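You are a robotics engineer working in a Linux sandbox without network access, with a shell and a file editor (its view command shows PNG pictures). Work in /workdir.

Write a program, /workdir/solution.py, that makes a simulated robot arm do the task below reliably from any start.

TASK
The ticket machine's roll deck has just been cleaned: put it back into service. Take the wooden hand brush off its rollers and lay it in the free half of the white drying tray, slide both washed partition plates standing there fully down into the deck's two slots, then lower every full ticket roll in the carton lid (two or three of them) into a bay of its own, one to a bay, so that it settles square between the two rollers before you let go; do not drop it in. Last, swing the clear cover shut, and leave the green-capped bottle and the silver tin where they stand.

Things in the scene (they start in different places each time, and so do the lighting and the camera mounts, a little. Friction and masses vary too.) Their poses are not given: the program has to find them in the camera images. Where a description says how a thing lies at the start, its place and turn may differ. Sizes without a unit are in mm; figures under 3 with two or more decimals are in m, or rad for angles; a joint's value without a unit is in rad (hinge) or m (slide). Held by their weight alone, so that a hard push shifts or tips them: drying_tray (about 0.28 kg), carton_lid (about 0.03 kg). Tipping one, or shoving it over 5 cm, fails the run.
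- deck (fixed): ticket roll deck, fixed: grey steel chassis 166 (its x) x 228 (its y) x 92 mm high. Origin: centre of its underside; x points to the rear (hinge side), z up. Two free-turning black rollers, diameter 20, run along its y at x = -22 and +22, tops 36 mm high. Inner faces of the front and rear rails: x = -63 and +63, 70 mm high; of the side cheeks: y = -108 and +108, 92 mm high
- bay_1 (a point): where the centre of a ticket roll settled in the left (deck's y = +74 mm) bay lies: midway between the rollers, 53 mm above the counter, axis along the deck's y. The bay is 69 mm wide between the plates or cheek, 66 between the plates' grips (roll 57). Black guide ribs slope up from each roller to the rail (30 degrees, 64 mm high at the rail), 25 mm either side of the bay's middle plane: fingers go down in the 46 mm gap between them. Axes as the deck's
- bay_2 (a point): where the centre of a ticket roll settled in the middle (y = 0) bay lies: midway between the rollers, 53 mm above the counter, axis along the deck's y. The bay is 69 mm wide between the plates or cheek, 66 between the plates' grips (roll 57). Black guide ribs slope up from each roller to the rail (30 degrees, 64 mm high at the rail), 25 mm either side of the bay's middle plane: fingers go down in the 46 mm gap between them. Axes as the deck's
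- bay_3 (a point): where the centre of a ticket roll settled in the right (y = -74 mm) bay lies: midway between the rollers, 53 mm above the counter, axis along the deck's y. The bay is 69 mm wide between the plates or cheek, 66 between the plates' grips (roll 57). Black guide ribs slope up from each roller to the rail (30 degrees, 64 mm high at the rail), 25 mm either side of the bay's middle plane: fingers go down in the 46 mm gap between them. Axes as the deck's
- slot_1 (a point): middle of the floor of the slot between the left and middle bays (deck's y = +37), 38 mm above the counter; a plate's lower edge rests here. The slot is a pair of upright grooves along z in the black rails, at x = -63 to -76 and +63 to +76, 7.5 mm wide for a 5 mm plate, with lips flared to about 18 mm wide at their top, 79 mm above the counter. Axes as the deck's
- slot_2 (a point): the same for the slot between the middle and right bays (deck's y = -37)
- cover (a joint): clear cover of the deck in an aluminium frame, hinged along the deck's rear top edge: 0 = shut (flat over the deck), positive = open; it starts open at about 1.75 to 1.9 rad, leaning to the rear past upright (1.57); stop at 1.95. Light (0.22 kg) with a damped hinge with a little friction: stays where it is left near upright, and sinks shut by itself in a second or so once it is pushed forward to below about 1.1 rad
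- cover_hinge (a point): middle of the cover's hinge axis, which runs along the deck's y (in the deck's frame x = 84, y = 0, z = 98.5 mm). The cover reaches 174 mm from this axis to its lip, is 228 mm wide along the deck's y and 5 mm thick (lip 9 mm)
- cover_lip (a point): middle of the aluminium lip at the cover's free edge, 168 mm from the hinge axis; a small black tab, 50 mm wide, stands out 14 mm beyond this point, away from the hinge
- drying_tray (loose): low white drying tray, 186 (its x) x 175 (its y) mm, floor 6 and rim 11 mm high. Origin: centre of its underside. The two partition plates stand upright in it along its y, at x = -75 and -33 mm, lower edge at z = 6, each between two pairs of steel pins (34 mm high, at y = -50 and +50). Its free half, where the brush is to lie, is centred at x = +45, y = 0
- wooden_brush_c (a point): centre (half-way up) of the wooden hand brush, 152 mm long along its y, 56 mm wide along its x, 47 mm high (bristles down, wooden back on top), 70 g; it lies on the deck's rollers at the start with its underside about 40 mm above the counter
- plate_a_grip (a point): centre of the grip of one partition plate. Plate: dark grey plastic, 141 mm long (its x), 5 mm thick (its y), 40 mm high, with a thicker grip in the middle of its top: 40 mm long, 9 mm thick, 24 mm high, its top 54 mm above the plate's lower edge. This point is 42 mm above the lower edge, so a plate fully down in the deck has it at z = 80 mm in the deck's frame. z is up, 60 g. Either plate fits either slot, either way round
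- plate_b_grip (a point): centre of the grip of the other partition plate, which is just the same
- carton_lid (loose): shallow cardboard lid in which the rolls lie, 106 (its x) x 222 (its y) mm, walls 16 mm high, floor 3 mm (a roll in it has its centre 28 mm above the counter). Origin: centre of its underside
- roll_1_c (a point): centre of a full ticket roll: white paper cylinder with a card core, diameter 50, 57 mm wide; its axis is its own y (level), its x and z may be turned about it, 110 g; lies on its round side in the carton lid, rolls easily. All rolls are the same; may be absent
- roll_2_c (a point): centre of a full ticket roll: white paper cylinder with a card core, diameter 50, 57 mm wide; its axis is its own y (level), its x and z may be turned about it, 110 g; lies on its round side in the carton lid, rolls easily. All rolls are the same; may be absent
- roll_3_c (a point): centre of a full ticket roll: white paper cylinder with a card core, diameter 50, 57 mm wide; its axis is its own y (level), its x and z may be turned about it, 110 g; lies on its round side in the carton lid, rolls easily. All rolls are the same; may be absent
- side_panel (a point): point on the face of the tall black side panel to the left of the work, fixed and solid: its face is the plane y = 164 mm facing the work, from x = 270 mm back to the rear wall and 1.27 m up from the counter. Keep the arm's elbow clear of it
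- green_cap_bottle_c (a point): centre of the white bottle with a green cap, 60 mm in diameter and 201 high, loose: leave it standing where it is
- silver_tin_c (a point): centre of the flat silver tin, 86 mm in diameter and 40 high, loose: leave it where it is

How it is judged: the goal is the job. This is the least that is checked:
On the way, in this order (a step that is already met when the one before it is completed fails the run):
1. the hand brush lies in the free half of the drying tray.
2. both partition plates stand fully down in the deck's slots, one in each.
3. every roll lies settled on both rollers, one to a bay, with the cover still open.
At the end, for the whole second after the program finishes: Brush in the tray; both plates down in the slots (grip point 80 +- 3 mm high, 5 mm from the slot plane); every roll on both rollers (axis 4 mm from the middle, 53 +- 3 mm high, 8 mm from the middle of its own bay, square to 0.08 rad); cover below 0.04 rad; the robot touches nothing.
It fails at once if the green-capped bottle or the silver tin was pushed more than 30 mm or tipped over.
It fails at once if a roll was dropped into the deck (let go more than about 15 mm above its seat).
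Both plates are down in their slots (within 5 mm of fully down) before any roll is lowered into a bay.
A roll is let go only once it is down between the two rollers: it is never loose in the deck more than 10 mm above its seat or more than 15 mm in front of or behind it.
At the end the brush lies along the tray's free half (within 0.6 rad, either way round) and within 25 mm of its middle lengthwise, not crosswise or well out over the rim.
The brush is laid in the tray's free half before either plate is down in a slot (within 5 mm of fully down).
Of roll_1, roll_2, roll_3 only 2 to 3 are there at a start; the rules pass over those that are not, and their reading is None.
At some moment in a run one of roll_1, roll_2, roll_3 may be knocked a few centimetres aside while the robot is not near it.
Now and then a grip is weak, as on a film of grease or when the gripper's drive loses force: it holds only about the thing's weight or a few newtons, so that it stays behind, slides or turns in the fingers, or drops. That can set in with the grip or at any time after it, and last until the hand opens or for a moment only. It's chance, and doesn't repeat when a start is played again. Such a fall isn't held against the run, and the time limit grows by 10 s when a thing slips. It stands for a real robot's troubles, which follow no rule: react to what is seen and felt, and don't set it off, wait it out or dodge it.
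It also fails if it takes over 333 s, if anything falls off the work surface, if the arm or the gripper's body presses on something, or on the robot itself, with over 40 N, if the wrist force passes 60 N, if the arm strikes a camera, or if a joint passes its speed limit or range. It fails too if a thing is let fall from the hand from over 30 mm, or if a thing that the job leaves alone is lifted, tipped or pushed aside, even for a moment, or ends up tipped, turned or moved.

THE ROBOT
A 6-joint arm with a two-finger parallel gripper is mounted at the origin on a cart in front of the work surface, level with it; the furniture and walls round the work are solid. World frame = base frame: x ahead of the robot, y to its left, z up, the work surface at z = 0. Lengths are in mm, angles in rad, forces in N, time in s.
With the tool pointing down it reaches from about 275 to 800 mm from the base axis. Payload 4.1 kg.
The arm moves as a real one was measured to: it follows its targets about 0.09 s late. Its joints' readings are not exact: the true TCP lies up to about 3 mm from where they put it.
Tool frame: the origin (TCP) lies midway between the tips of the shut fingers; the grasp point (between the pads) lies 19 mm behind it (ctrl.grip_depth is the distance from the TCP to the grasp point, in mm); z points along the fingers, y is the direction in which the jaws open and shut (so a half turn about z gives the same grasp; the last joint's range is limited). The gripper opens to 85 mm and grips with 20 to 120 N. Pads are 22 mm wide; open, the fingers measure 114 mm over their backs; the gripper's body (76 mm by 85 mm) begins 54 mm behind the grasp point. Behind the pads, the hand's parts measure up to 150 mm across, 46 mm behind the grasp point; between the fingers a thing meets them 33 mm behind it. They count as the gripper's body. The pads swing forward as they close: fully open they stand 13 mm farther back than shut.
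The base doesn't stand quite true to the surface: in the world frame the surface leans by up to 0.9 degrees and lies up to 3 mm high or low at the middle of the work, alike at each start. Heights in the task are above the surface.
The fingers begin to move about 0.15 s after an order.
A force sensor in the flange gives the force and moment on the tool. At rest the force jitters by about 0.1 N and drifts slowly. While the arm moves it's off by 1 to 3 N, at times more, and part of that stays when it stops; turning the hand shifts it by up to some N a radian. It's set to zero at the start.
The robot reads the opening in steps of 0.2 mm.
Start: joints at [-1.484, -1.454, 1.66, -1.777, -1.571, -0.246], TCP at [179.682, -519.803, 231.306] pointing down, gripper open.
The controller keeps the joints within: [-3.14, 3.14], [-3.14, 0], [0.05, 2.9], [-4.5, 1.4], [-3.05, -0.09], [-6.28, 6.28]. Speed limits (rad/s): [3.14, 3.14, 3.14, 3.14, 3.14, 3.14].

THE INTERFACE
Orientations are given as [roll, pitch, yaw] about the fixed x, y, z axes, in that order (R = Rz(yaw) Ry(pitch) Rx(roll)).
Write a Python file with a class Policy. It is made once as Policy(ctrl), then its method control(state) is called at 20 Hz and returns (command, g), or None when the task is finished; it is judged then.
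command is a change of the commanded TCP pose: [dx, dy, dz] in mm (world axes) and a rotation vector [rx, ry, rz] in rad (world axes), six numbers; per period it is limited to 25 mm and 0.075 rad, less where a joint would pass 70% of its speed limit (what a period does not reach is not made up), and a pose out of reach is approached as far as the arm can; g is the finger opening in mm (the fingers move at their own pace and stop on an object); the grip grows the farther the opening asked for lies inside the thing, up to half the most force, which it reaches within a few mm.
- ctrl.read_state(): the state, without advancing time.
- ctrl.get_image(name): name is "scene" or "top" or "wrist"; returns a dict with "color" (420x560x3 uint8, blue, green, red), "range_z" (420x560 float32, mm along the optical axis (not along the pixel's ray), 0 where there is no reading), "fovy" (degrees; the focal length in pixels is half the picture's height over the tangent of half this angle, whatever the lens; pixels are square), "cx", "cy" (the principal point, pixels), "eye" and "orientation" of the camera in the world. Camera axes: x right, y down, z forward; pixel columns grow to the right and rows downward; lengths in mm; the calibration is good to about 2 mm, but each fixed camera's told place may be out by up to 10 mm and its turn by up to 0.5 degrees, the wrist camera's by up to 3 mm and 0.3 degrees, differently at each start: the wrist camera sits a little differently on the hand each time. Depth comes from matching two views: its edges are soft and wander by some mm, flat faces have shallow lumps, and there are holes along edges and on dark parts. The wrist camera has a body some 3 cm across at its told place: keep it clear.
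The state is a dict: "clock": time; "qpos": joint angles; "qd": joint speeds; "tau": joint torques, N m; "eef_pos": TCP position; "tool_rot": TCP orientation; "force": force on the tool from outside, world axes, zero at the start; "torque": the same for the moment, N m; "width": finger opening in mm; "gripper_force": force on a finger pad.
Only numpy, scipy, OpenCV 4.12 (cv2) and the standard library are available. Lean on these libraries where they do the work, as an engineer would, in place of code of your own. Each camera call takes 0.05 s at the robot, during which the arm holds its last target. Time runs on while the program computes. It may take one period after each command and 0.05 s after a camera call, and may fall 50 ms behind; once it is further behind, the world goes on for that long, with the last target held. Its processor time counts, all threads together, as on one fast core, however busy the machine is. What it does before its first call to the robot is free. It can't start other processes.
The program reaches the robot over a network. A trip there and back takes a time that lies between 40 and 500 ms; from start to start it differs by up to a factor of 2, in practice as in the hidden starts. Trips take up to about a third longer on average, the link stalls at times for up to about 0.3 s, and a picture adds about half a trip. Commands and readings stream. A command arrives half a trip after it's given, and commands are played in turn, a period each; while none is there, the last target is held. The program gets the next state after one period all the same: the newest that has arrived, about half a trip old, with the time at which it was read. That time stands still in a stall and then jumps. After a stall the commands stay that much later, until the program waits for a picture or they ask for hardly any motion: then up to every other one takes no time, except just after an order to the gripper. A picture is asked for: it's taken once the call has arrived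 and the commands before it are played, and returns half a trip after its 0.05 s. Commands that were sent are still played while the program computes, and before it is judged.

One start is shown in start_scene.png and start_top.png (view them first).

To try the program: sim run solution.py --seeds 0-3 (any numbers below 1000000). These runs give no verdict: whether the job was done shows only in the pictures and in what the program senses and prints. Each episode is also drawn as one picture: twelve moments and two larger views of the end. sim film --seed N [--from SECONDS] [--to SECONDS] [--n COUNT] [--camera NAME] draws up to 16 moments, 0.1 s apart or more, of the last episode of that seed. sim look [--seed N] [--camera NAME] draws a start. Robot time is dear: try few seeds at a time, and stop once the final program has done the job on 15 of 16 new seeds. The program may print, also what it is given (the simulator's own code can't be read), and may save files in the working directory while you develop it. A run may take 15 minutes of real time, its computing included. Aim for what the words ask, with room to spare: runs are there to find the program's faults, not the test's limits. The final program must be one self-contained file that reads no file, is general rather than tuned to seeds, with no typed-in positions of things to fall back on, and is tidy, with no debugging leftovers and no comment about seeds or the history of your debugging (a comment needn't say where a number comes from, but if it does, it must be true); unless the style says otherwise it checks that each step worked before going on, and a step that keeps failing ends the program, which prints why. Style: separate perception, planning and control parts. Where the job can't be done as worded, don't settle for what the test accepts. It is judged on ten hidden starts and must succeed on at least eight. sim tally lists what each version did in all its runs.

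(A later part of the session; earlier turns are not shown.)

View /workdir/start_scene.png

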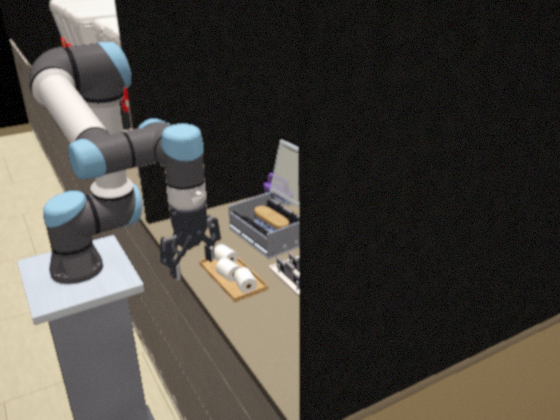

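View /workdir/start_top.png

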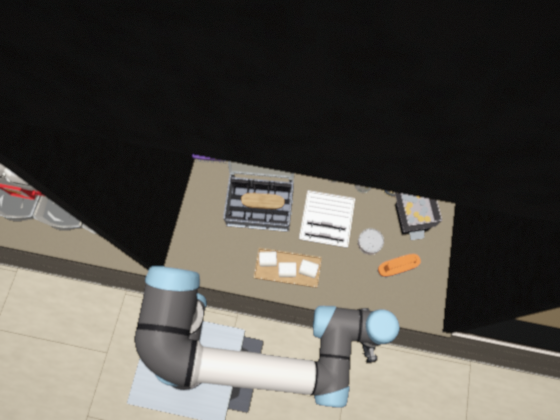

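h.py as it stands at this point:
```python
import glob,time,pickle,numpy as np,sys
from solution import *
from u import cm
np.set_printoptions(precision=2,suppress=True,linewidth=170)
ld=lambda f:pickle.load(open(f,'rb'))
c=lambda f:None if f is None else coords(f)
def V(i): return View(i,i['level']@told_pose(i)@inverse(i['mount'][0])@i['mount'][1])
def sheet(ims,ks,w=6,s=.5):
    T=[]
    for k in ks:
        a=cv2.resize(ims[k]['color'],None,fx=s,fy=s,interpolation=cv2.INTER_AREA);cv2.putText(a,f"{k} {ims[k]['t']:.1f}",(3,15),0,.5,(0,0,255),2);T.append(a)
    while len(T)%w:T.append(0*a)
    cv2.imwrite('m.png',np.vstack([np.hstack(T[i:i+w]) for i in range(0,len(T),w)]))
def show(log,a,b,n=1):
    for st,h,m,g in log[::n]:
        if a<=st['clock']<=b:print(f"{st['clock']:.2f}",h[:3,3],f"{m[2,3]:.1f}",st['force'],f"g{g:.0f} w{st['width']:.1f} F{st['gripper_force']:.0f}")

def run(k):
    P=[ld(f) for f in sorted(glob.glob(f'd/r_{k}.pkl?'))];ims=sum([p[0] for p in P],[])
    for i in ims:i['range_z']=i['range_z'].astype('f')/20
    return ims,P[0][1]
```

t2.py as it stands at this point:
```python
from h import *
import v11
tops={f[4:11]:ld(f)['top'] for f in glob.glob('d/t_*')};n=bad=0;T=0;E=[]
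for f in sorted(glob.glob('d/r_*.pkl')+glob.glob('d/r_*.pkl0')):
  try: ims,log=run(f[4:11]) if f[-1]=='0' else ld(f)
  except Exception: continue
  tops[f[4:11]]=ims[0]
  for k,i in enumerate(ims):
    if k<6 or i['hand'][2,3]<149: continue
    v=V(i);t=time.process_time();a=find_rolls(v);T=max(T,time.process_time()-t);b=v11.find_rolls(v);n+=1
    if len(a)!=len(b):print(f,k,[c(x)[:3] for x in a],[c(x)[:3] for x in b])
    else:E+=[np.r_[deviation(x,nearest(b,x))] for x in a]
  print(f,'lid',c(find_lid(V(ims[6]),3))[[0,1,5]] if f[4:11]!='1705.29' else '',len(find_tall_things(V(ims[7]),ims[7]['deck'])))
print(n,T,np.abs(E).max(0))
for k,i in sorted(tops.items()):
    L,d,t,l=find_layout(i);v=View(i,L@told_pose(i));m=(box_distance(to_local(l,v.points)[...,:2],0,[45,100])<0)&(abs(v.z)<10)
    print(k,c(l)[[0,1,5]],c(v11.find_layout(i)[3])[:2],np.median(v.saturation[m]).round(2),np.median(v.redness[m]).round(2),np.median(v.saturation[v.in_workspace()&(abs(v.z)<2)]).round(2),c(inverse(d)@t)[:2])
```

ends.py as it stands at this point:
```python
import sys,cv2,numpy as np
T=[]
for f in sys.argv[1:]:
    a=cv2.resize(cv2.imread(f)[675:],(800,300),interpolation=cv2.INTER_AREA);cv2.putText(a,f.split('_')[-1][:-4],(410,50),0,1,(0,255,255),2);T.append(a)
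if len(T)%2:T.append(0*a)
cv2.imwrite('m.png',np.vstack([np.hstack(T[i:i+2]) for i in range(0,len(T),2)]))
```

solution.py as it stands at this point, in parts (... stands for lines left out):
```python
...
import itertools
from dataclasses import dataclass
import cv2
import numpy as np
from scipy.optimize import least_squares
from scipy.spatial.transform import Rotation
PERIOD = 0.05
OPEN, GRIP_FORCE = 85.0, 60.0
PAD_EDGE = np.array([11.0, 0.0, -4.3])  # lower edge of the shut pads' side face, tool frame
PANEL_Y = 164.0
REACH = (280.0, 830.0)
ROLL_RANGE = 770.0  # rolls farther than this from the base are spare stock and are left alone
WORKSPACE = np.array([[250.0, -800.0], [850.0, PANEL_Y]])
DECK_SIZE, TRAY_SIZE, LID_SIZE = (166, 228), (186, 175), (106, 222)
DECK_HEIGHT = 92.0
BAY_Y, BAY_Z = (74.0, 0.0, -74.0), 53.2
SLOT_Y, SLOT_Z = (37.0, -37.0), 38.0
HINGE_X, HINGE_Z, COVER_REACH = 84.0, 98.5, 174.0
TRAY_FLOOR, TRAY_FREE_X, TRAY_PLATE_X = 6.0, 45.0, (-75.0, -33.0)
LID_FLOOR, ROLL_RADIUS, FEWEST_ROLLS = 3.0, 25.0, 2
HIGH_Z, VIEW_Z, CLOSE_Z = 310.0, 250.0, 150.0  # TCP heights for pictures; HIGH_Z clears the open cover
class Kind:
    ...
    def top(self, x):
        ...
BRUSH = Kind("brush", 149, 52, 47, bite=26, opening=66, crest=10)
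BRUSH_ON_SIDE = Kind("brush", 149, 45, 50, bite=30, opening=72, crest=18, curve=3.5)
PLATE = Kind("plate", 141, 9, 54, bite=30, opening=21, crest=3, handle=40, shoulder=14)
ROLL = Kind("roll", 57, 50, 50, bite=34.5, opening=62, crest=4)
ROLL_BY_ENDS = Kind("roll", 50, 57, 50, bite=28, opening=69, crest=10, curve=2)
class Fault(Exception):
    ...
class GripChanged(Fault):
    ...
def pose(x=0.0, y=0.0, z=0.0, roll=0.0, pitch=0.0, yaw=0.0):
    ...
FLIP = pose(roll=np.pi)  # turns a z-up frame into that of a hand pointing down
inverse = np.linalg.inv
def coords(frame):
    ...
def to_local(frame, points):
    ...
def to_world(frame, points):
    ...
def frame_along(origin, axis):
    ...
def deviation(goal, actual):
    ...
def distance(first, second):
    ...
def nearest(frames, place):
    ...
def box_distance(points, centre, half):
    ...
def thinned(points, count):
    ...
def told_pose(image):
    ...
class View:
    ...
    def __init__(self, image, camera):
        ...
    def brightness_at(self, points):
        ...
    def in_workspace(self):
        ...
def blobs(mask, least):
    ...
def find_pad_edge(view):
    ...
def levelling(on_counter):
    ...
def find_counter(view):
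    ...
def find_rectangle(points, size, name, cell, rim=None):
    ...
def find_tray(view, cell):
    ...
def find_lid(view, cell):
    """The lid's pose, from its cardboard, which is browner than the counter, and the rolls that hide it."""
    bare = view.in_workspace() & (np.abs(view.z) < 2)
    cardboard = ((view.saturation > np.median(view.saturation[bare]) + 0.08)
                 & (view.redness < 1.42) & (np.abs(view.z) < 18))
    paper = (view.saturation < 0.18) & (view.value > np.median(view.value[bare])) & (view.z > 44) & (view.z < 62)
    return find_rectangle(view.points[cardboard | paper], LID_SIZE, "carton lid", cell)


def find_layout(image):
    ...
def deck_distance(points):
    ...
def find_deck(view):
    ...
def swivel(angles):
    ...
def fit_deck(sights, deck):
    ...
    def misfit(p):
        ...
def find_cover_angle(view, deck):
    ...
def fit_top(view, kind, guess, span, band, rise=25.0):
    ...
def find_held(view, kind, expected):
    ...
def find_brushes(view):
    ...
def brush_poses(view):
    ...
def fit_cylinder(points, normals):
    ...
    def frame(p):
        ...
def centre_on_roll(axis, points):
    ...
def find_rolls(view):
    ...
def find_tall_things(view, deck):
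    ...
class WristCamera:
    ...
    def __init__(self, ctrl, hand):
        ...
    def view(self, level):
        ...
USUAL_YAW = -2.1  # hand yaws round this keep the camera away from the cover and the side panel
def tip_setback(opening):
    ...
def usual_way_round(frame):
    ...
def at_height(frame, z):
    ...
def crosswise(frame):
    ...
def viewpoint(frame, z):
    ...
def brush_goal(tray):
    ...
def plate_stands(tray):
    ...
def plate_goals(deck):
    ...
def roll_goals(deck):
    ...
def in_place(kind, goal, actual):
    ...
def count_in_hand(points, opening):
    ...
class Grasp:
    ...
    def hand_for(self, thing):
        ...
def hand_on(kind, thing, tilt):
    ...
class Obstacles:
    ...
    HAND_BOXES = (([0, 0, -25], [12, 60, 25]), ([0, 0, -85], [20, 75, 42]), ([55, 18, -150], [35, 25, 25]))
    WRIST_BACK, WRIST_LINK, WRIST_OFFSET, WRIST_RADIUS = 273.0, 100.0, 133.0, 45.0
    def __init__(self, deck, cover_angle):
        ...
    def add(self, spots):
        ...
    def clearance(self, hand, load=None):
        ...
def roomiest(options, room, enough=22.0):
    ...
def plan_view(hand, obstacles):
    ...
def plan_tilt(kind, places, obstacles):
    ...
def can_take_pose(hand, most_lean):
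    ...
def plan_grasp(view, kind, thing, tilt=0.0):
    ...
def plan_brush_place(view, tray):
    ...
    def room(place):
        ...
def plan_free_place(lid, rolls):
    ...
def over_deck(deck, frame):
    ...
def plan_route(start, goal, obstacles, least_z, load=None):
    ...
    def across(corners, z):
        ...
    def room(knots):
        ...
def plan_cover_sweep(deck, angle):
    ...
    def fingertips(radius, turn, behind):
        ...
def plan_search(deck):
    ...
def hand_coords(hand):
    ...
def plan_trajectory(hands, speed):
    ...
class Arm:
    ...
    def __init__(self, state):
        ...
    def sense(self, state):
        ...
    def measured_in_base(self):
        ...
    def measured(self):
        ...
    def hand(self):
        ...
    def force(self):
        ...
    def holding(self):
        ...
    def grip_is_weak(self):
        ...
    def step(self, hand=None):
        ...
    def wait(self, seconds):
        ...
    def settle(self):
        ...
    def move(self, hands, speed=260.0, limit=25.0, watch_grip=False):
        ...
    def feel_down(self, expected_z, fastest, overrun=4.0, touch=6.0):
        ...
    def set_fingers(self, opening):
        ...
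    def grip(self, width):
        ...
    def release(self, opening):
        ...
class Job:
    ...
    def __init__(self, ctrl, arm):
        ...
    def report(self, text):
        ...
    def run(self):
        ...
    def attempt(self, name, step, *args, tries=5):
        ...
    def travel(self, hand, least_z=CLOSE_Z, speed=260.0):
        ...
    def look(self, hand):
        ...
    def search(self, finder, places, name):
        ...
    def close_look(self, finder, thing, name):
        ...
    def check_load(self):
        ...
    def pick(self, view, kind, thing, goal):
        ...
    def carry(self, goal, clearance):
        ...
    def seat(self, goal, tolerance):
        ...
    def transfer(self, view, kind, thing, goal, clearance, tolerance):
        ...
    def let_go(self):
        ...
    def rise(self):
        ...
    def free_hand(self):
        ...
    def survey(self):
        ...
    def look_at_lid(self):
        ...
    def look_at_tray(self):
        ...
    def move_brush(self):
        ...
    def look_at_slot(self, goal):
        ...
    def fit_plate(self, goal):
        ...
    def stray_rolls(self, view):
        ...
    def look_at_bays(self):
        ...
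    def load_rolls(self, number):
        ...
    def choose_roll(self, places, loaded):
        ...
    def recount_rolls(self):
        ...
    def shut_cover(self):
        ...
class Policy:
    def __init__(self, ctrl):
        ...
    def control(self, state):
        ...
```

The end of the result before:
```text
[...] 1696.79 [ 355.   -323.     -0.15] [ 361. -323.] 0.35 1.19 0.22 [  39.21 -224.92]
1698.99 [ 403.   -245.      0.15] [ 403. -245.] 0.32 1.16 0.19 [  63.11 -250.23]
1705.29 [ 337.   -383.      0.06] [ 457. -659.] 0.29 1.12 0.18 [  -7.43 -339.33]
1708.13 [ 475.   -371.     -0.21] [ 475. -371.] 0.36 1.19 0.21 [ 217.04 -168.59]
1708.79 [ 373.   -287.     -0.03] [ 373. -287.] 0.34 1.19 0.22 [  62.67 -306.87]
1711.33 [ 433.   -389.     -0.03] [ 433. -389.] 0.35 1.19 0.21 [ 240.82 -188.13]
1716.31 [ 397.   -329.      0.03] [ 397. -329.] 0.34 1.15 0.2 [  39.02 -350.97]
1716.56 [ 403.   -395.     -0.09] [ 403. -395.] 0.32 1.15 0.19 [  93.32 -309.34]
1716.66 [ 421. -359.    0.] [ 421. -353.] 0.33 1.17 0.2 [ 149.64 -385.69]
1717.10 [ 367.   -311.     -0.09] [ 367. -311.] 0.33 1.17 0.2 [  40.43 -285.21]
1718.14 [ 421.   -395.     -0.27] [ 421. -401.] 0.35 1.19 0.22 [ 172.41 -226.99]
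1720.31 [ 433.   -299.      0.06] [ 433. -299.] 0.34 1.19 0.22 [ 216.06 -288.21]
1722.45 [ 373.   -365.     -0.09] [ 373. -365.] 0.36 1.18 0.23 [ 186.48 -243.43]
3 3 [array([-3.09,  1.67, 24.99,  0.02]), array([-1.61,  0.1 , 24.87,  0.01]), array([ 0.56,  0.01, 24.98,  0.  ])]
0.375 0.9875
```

```bash
cd /workdir; sed -i 's/saturation\[bare\]) + 0.08/saturation[bare]) + 0.065/' solution.py; cat > t4.py <<'E'
from h import *
for dk,tr,ang in [((422,-108,.01),(661,-263,-.06),1.9),((420,-140,0),(660,-265,0),1.9),((420,-140,-.15),(620,-300,.1),1.9),((450,-140,.15),(620,-330,-.1),1.75),((560,-125,-.15),(560,-340,.08),1.75),((570,25,.15),(540,-420,0),1.9)]:
    d=pose(*dk[:2],yaw=dk[2]);t=pose(*tr[:2],yaw=tr[2]);O=Obstacles(d,ang);print(dk,tr)
    def rt(a,b,load=None,z=0):
        t0=time.process_time();r=plan_route(a,b,O,z,load);t0=time.process_time()-t0;T=plan_trajectory([a]+r,180 if load else 260)
        return f'[clr {min(O.clearance(h,load) for h in T):.0f} z{max(h[2,3] for h in T):.0f} {len(T)/20:.1f}s cpu{t0:.2f}]'
    for kind,src,goal in [(BRUSH,crosswise(d@pose(z=86)),brush_goal(t))]+[(PLATE,s,g) for s,g in zip(plate_stands(t),plate_goals(d))]+[(ROLL,crosswise(pose(440,-330,53)),roll_goals(d)[0])]:
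      try:
        v0=viewpoint(src@pose(y=18*(kind is PLATE)),170);v=plan_view(v0,O);tl=plan_tilt(kind,[src,goal],O);h=hand_on(kind,src,tl);L=Grasp(kind,src,inverse(h)@src,0,False)
        print('  ',kind.name,'view',(v-v0)[:3,3],rt(viewpoint(plate_goals(d)[0],200),v,z=150),'tilt',tl,rt(v,h),rt(pose(z=15)@h,L.hand_for(at_height(goal,120+kind.height)),L))
      except Fault as e:print('  ',kind.name,e)
E
python3 t4.py; OMP_NUM_THREADS=1 python3 t2.py | tail -17 | cut -c1-50
```

```bash
cd /workdir; cat solution.py rec.txt > dev.py; sim run dev.py --seeds 100,103,105,107 > o.txt; grep -v -e '  place' -e 'held roll' -e drawn o.txt; sim tally | tail -2; python3 ends.py $(grep -o '/workdir/pics/.*png' o.txt)
```

View /workdir/m.png

```text
(422, -108, 0.01) (661, -263, -0.06)
   brush view [0. 0. 0.] [clr 46 z200 1.8s cpu0.01] tilt 0.3 [clr 9 z170 1.1s cpu0.00] [clr 13 z138 3.9s cpu0.05]
   plate view [  0. -20.   0.] [clr 26 z200 2.4s cpu0.02] tilt 0.3 [clr 20 z170 1.2s cpu0.01] [clr 20 z145 3.6s cpu0.03]
   plate view [0. 0. 0.] [clr 19 z200 2.6s cpu0.02] tilt 0.4 [clr 19 z170 1.2s cpu0.00] [clr 20 z145 3.5s cpu0.03]
   roll view [0. 0. 0.] [clr 58 z200 1.8s cpu0.01] tilt 0.0 [clr 83 z170 1.0s cpu0.00] [clr 34 z133 2.6s cpu0.02]
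(420, -140, 0) (660, -265, 0)
   brush view [0. 0. 0.] [clr 46 z200 1.8s cpu0.00] tilt 0.3 [clr 9 z170 1.1s cpu0.00] [clr 13 z138 4.1s cpu0.05]
   plate view [  0. -40.   0.] [clr 21 z200 2.4s cpu0.02] tilt 0.4 [clr -4 z350 2.6s cpu0.04] [clr -4 z350 5.4s cpu0.13]
   plate view [  0. -40.   0.] [clr 32 z200 2.5s cpu0.03] tilt 0.4 [clr 10 z170 1.2s cpu0.01] [clr 19 z145 3.6s cpu0.03]
   roll view [0. 0. 0.] [clr 47 z200 1.8s cpu0.01] tilt 0.0 [clr 54 z170 1.0s cpu0.00] [clr 34 z133 2.5s cpu0.01]
(420, -140, -0.15) (620, -300, 0.1)
   brush view [0. 0. 0.] [clr 46 z200 1.8s cpu0.00] tilt 0.4 [clr 9 z170 1.1s cpu0.00] [clr 11 z139 4.0s cpu0.06]
   plate view [  0. -40.   0.] [clr 30 z200 2.3s cpu0.02] tilt 0.4 [clr 16 z170 1.2s cpu0.01] [clr 19 z145 3.5s cpu0.03]
   plate view [  0. -20.   0.] [clr 33 z200 2.5s cpu0.02] tilt 0.4 [clr 24 z170 1.2s cpu0.01] [clr 20 z145 3.5s cpu0.03]
   roll view [0. 0. 0.] [clr 25 z200 1.9s cpu0.02] tilt 0.0 [clr 34 z170 1.0s cpu0.00] [clr 33 z133 2.6s cpu0.01]
(450, -140, 0.15) (620, -330, -0.1)
   brush view [0. 0. 0.] [clr 29 z200 1.8s cpu0.00] tilt 0.15 [clr 9 z170 1.0s cpu0.00] [clr 11 z138 3.0s cpu0.04]
   plate view [0. 0. 0.] [clr 42 z200 1.9s cpu0.02] tilt 0.0 [clr 37 z170 1.1s cpu0.00] [clr 12 z144 2.5s cpu0.01]
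   plate view [0. 0. 0.] [clr 51 z200 2.0s cpu0.02] tilt 0.15 [clr 45 z170 1.1s cpu0.00] [clr 15 z144 2.4s cpu0.01]
   roll view [0. 0. 0.] [clr 60 z200 1.6s cpu0.02] tilt 0.0 [clr 78 z170 1.0s cpu0.00] [clr 21 z133 2.6s cpu0.01]
(560, -125, -0.15) (560, -340, 0.08)
   brush view [0. 0. 0.] [clr 29 z200 1.8s cpu0.00] tilt 0.0 [clr 9 z170 0.8s cpu0.00] [clr 11 z138 2.2s cpu0.02]
   plate view [0. 0. 0.] [clr 51 z200 1.9s cpu0.01] tilt 0.0 [clr 96 z170 1.1s cpu0.00] [clr 18 z144 2.5s cpu0.01]
   plate view [0. 0. 0.] [clr 29 z200 1.9s cpu0.01] tilt 0.0 [clr 68 z170 1.1s cpu0.00] [clr 18 z144 2.4s cpu0.01]
   roll view [0. 0. 0.] [clr 60 z200 1.9s cpu0.01] tilt 0.0 [clr 126 z170 1.0s cpu0.00] [clr 21 z133 3.0s cpu0.03]
(570, 25, 0.15) (540, -420, 0)
   brush view [0. 0. 0.] [clr 46 z200 1.8s cpu0.00] tilt 0.0 [clr 9 z170 0.8s cpu0.00] [clr 14 z138 3.3s cpu0.01]
   plate view [0. 0. 0.] [clr 75 z200 2.4s cpu0.01] tilt 0.0 [clr 347 z170 1.1s cpu0.00] [clr 20 z144 3.9s cpu0.02]
   plate view [0. 0. 0.] [clr 75 z200 2.4s cpu0.01] tilt 0.0 [clr 329 z170 1.1s cpu0.00] [clr 20 z144 3.4s cpu0.01]
   roll view [0. 0. 0.] [clr 75 z200 2.1s cpu0.02] tilt 0.0 [clr 281 z170 1.0s cpu0.00] [clr 33 z133 3.7s cpu0.02]
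1683.95 [ 457.   -353.     -0.15] [ 457. -353.] 0.
1685.72 [ 349.   -311.     -0.24] [ 349. -311.] 0.
1688.54 [ 355.   -401.     -0.09] [ 355. -401.] 0.
1689.14 [ 343.   -305.     -0.03] [ 343. -305.] 0.
1696.79 [ 361.   -323.     -0.15] [ 361. -323.] 0.
1698.99 [ 403.   -245.      0.15] [ 403. -245.] 0.
1705.29 [ 337.   -383.      0.03] [ 457. -659.] 0.
1708.13 [ 475.   -377.     -0.21] [ 475. -371.] 0.
1708.79 [ 373.   -287.     -0.03] [ 373. -287.] 0.
1711.33 [ 433.   -389.     -0.03] [ 433. -389.] 0.
1716.31 [ 397.   -329.      0.03] [ 397. -329.] 0.
1716.56 [ 403.   -395.     -0.06] [ 403. -395.] 0.
1716.66 [ 421.   -353.      0.06] [ 421. -353.] 0.
1717.10 [ 367.   -311.     -0.09] [ 367. -311.] 0.
1718.14 [ 421.   -401.     -0.27] [ 421. -401.] 0.
1720.31 [ 433.   -299.      0.09] [ 433. -299.] 0.
1722.45 [ 373.   -365.     -0.09] [ 373. -365.] 0.
```

```text
seed 100: ran (164.88 s, 1.33 s of it while the program computed)
  peaks (forces smoothed over 0.04 s; joint_speed as a share of its limit): {'wrist_N': 16.91, 'joint_speed': 0.58}
  printed:
     12.7 s: 3 rolls are in view
     16.1 s: finding the work: done
       held brush [-0.   -0.88  0.  ]
       held brush [ 0.   -0.12  0.  ]
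       held brush [0.   0.02 0.  ]
       feel -0.32 [-1.8  0.7  6.2] w 49.5 62
     37.5 s: laying the brush in the tray: done
       held plate [ 1.   -0.04  0.  ]
       held plate [-0.5 -0.4  0. ]
       held plate [1.   0.37 0.  ]
       feel -0.8 [-2.7 -0.6  7.1] w 8.0 60
     58.3 s: fitting plate 1: done
       held plate [-0.5 -0.1  0. ]
       held plate [0.   0.04 0.  ]
       held plate [1.   0.01 0.  ]
       feel -0.62 [-2.3  0.6  6.8] w 8.0 60
     80.3 s: fitting plate 2: done
       feel -1.18 [0.1 0.3 7.8] w 47.8 62
    104.3 s: loading roll 1: done
       feel -1.01 [-1.6  0.8  7.6] w 47.8 62
    127.4 s: loading roll 2: done
       feel -0.74 [-3.8  1.5  6.6] w 47.8 62
    150.6 s: loading roll 3: done
    163.2 s: shutting the cover: done
    163.2 s: the job is done
    d/r_1705.29.pkl
seed 103: ran (172.44 s, 1.35 s of it while the program computed)
  peaks (forces smoothed over 0.04 s; joint_speed as a share of its limit): {'wrist_N': 17.42, 'joint_speed': 0.56}
  printed:
     11.4 s: 3 rolls are in view
     14.8 s: finding the work: done
       held brush [ 0.   -0.18  0.  ]
       held brush [ 0.   -0.18  0.  ]
       held brush [ 0. -0.  0.]
       feel 1.54 [-1.4  2.5  6. ] w 49.6 62
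     35.0 s: laying the brush in the tray: done
       held plate [1.   0.04 0.  ]
       held plate [-0.5   0.11  0.  ]
       held plate [-0.5  -0.01  0.  ]
       feel -0.05 [-1.1 -0.2  6.8] w 8.2 59
     54.9 s: fitting plate 1: done
       held plate [-0.5   0.55  0.  ]
       held plate [-0.    0.11  0.  ]
       held plate [ 1.   -0.49  0.  ]
       feel -0.07 [-2.2  0.2  7. ] w 8.2 60
     76.2 s: fitting plate 2: done
       feel 0.14 [-0.2  0.4  6.6] w 47.8 62
     98.8 s: loading roll 1: done
    107.0 s: loading roll 2: the grip on the roll is weak
       feel -4.01 [-0.1  0.4  3.2] w 49.1 24
       feel 0.33 [-2.1  0.4  7.3] w 47.8 62
    137.2 s: loading roll 2: done
       feel 0.68 [-2.7  1.7  7.4] w 47.8 62
    158.5 s: loading roll 3: done
    170.8 s: shutting the cover: done
    170.8 s: the job is done
    d/r_1708.79.pkl
seed 105: ran (172.34 s, 1.05 s of it while the program computed)
  peaks (forces smoothed over 0.04 s; joint_speed as a share of its limit): {'wrist_N': 23.44, 'joint_speed': 0.5}
  printed:
     12.2 s: 2 rolls are in view
     16.2 s: finding the work: done
       held brush [-0.   -1.09  0.  ]
       held brush [ 0.   -0.24  0.  ]
       held brush [ 0.   -0.04  0.  ]
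       feel -0.36 [-1.6  0.6  6.4] w 49.5 62
     39.6 s: laying the brush in the tray: done
       held plate [ 0.   -0.07  0.  ]
       held plate [ 1.   -0.33  0.  ]
       held plate [-0.    0.45  0.  ]
       feel -0.97 [-2.4  0.8  6.4] w 8.2 59
     61.9 s: fitting plate 1: done
       held plate [ 1.   -0.53  0.  ]
       held plate [-0.5  0.1  0. ]
       held plate [0.   0.45 0.  ]
       feel -0.92 [-2.4  0.1  7.5] w 8.2 59
     86.4 s: fitting plate 2: done
     95.7 s: loading roll 1: the grip on the roll is weak
       feel -1.78 [-2.9  2.5 11.5] w 47.9 61
       feel -1.24 [-0.5  1.7  8.9] w 47.8 62
    127.5 s: loading roll 1: done
       feel -0.78 [-3.2  2.   6.8] w 47.8 62
    150.3 s: loading roll 2: done
    157.5 s: looking for any further roll: done
    170.5 s: shutting the cover: done
    170.5 s: the job is done
    d/r_1708.13.pkl
seed 107: ran (164.76 s, 1.09 s of it while the program computed)
  peaks (forces smoothed over 0.04 s; joint_speed as a share of its limit): {'wrist_N': 16.37, 'joint_speed': 0.49}
  printed:
     12.7 s: 3 rolls are in view
     16.4 s: finding the work: done
       held brush [-0.   -0.76  0.  ]
       held brush [ 0.   -0.14  0.  ]
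       held brush [ 0.   -0.02  0.  ]
       feel 0.06 [-2.1  1.2  6.7] w 49.5 62
     38.0 s: laying the brush in the tray: done
       held plate [ 1.   -0.35  0.  ]
       held plate [-0.5   0.49  0.  ]
       held plate [ 1.   -0.41  0.  ]
       feel -0.78 [-1.  -0.   7.8] w 8.0 60
     58.2 s: fitting plate 1: done
       held plate [ 1.   -0.21  0.  ]
       held plate [-0.5   0.01  0.  ]
       held plate [0.   0.47 0.  ]
       feel -0.25 [-2.4  0.1  6.9] w 8.0 60
     79.7 s: fitting plate 2: done
       feel -0.51 [2.9 1.1 6. ] w 47.8 62
    103.9 s: loading roll 1: done
       feel -0.66 [-2.5  0.2  7.5] w 47.8 62
    126.9 s: loading roll 2: done
       feel -0.09 [-3.5  0.5  6.8] w 47.8 62
    150.6 s: loading roll 3: done
    163.0 s: shutting the cover: done
    163.0 s: the job is done
    d/r_1703.11.pkl
4 run
version 13, dev.py: 4 runs, on seeds 100,103,105,107; peak wrist force 23 N, highest fall 1 mm, largest shift of a thing to be left alone 38 mm
The program as it stands hasn't run.
```

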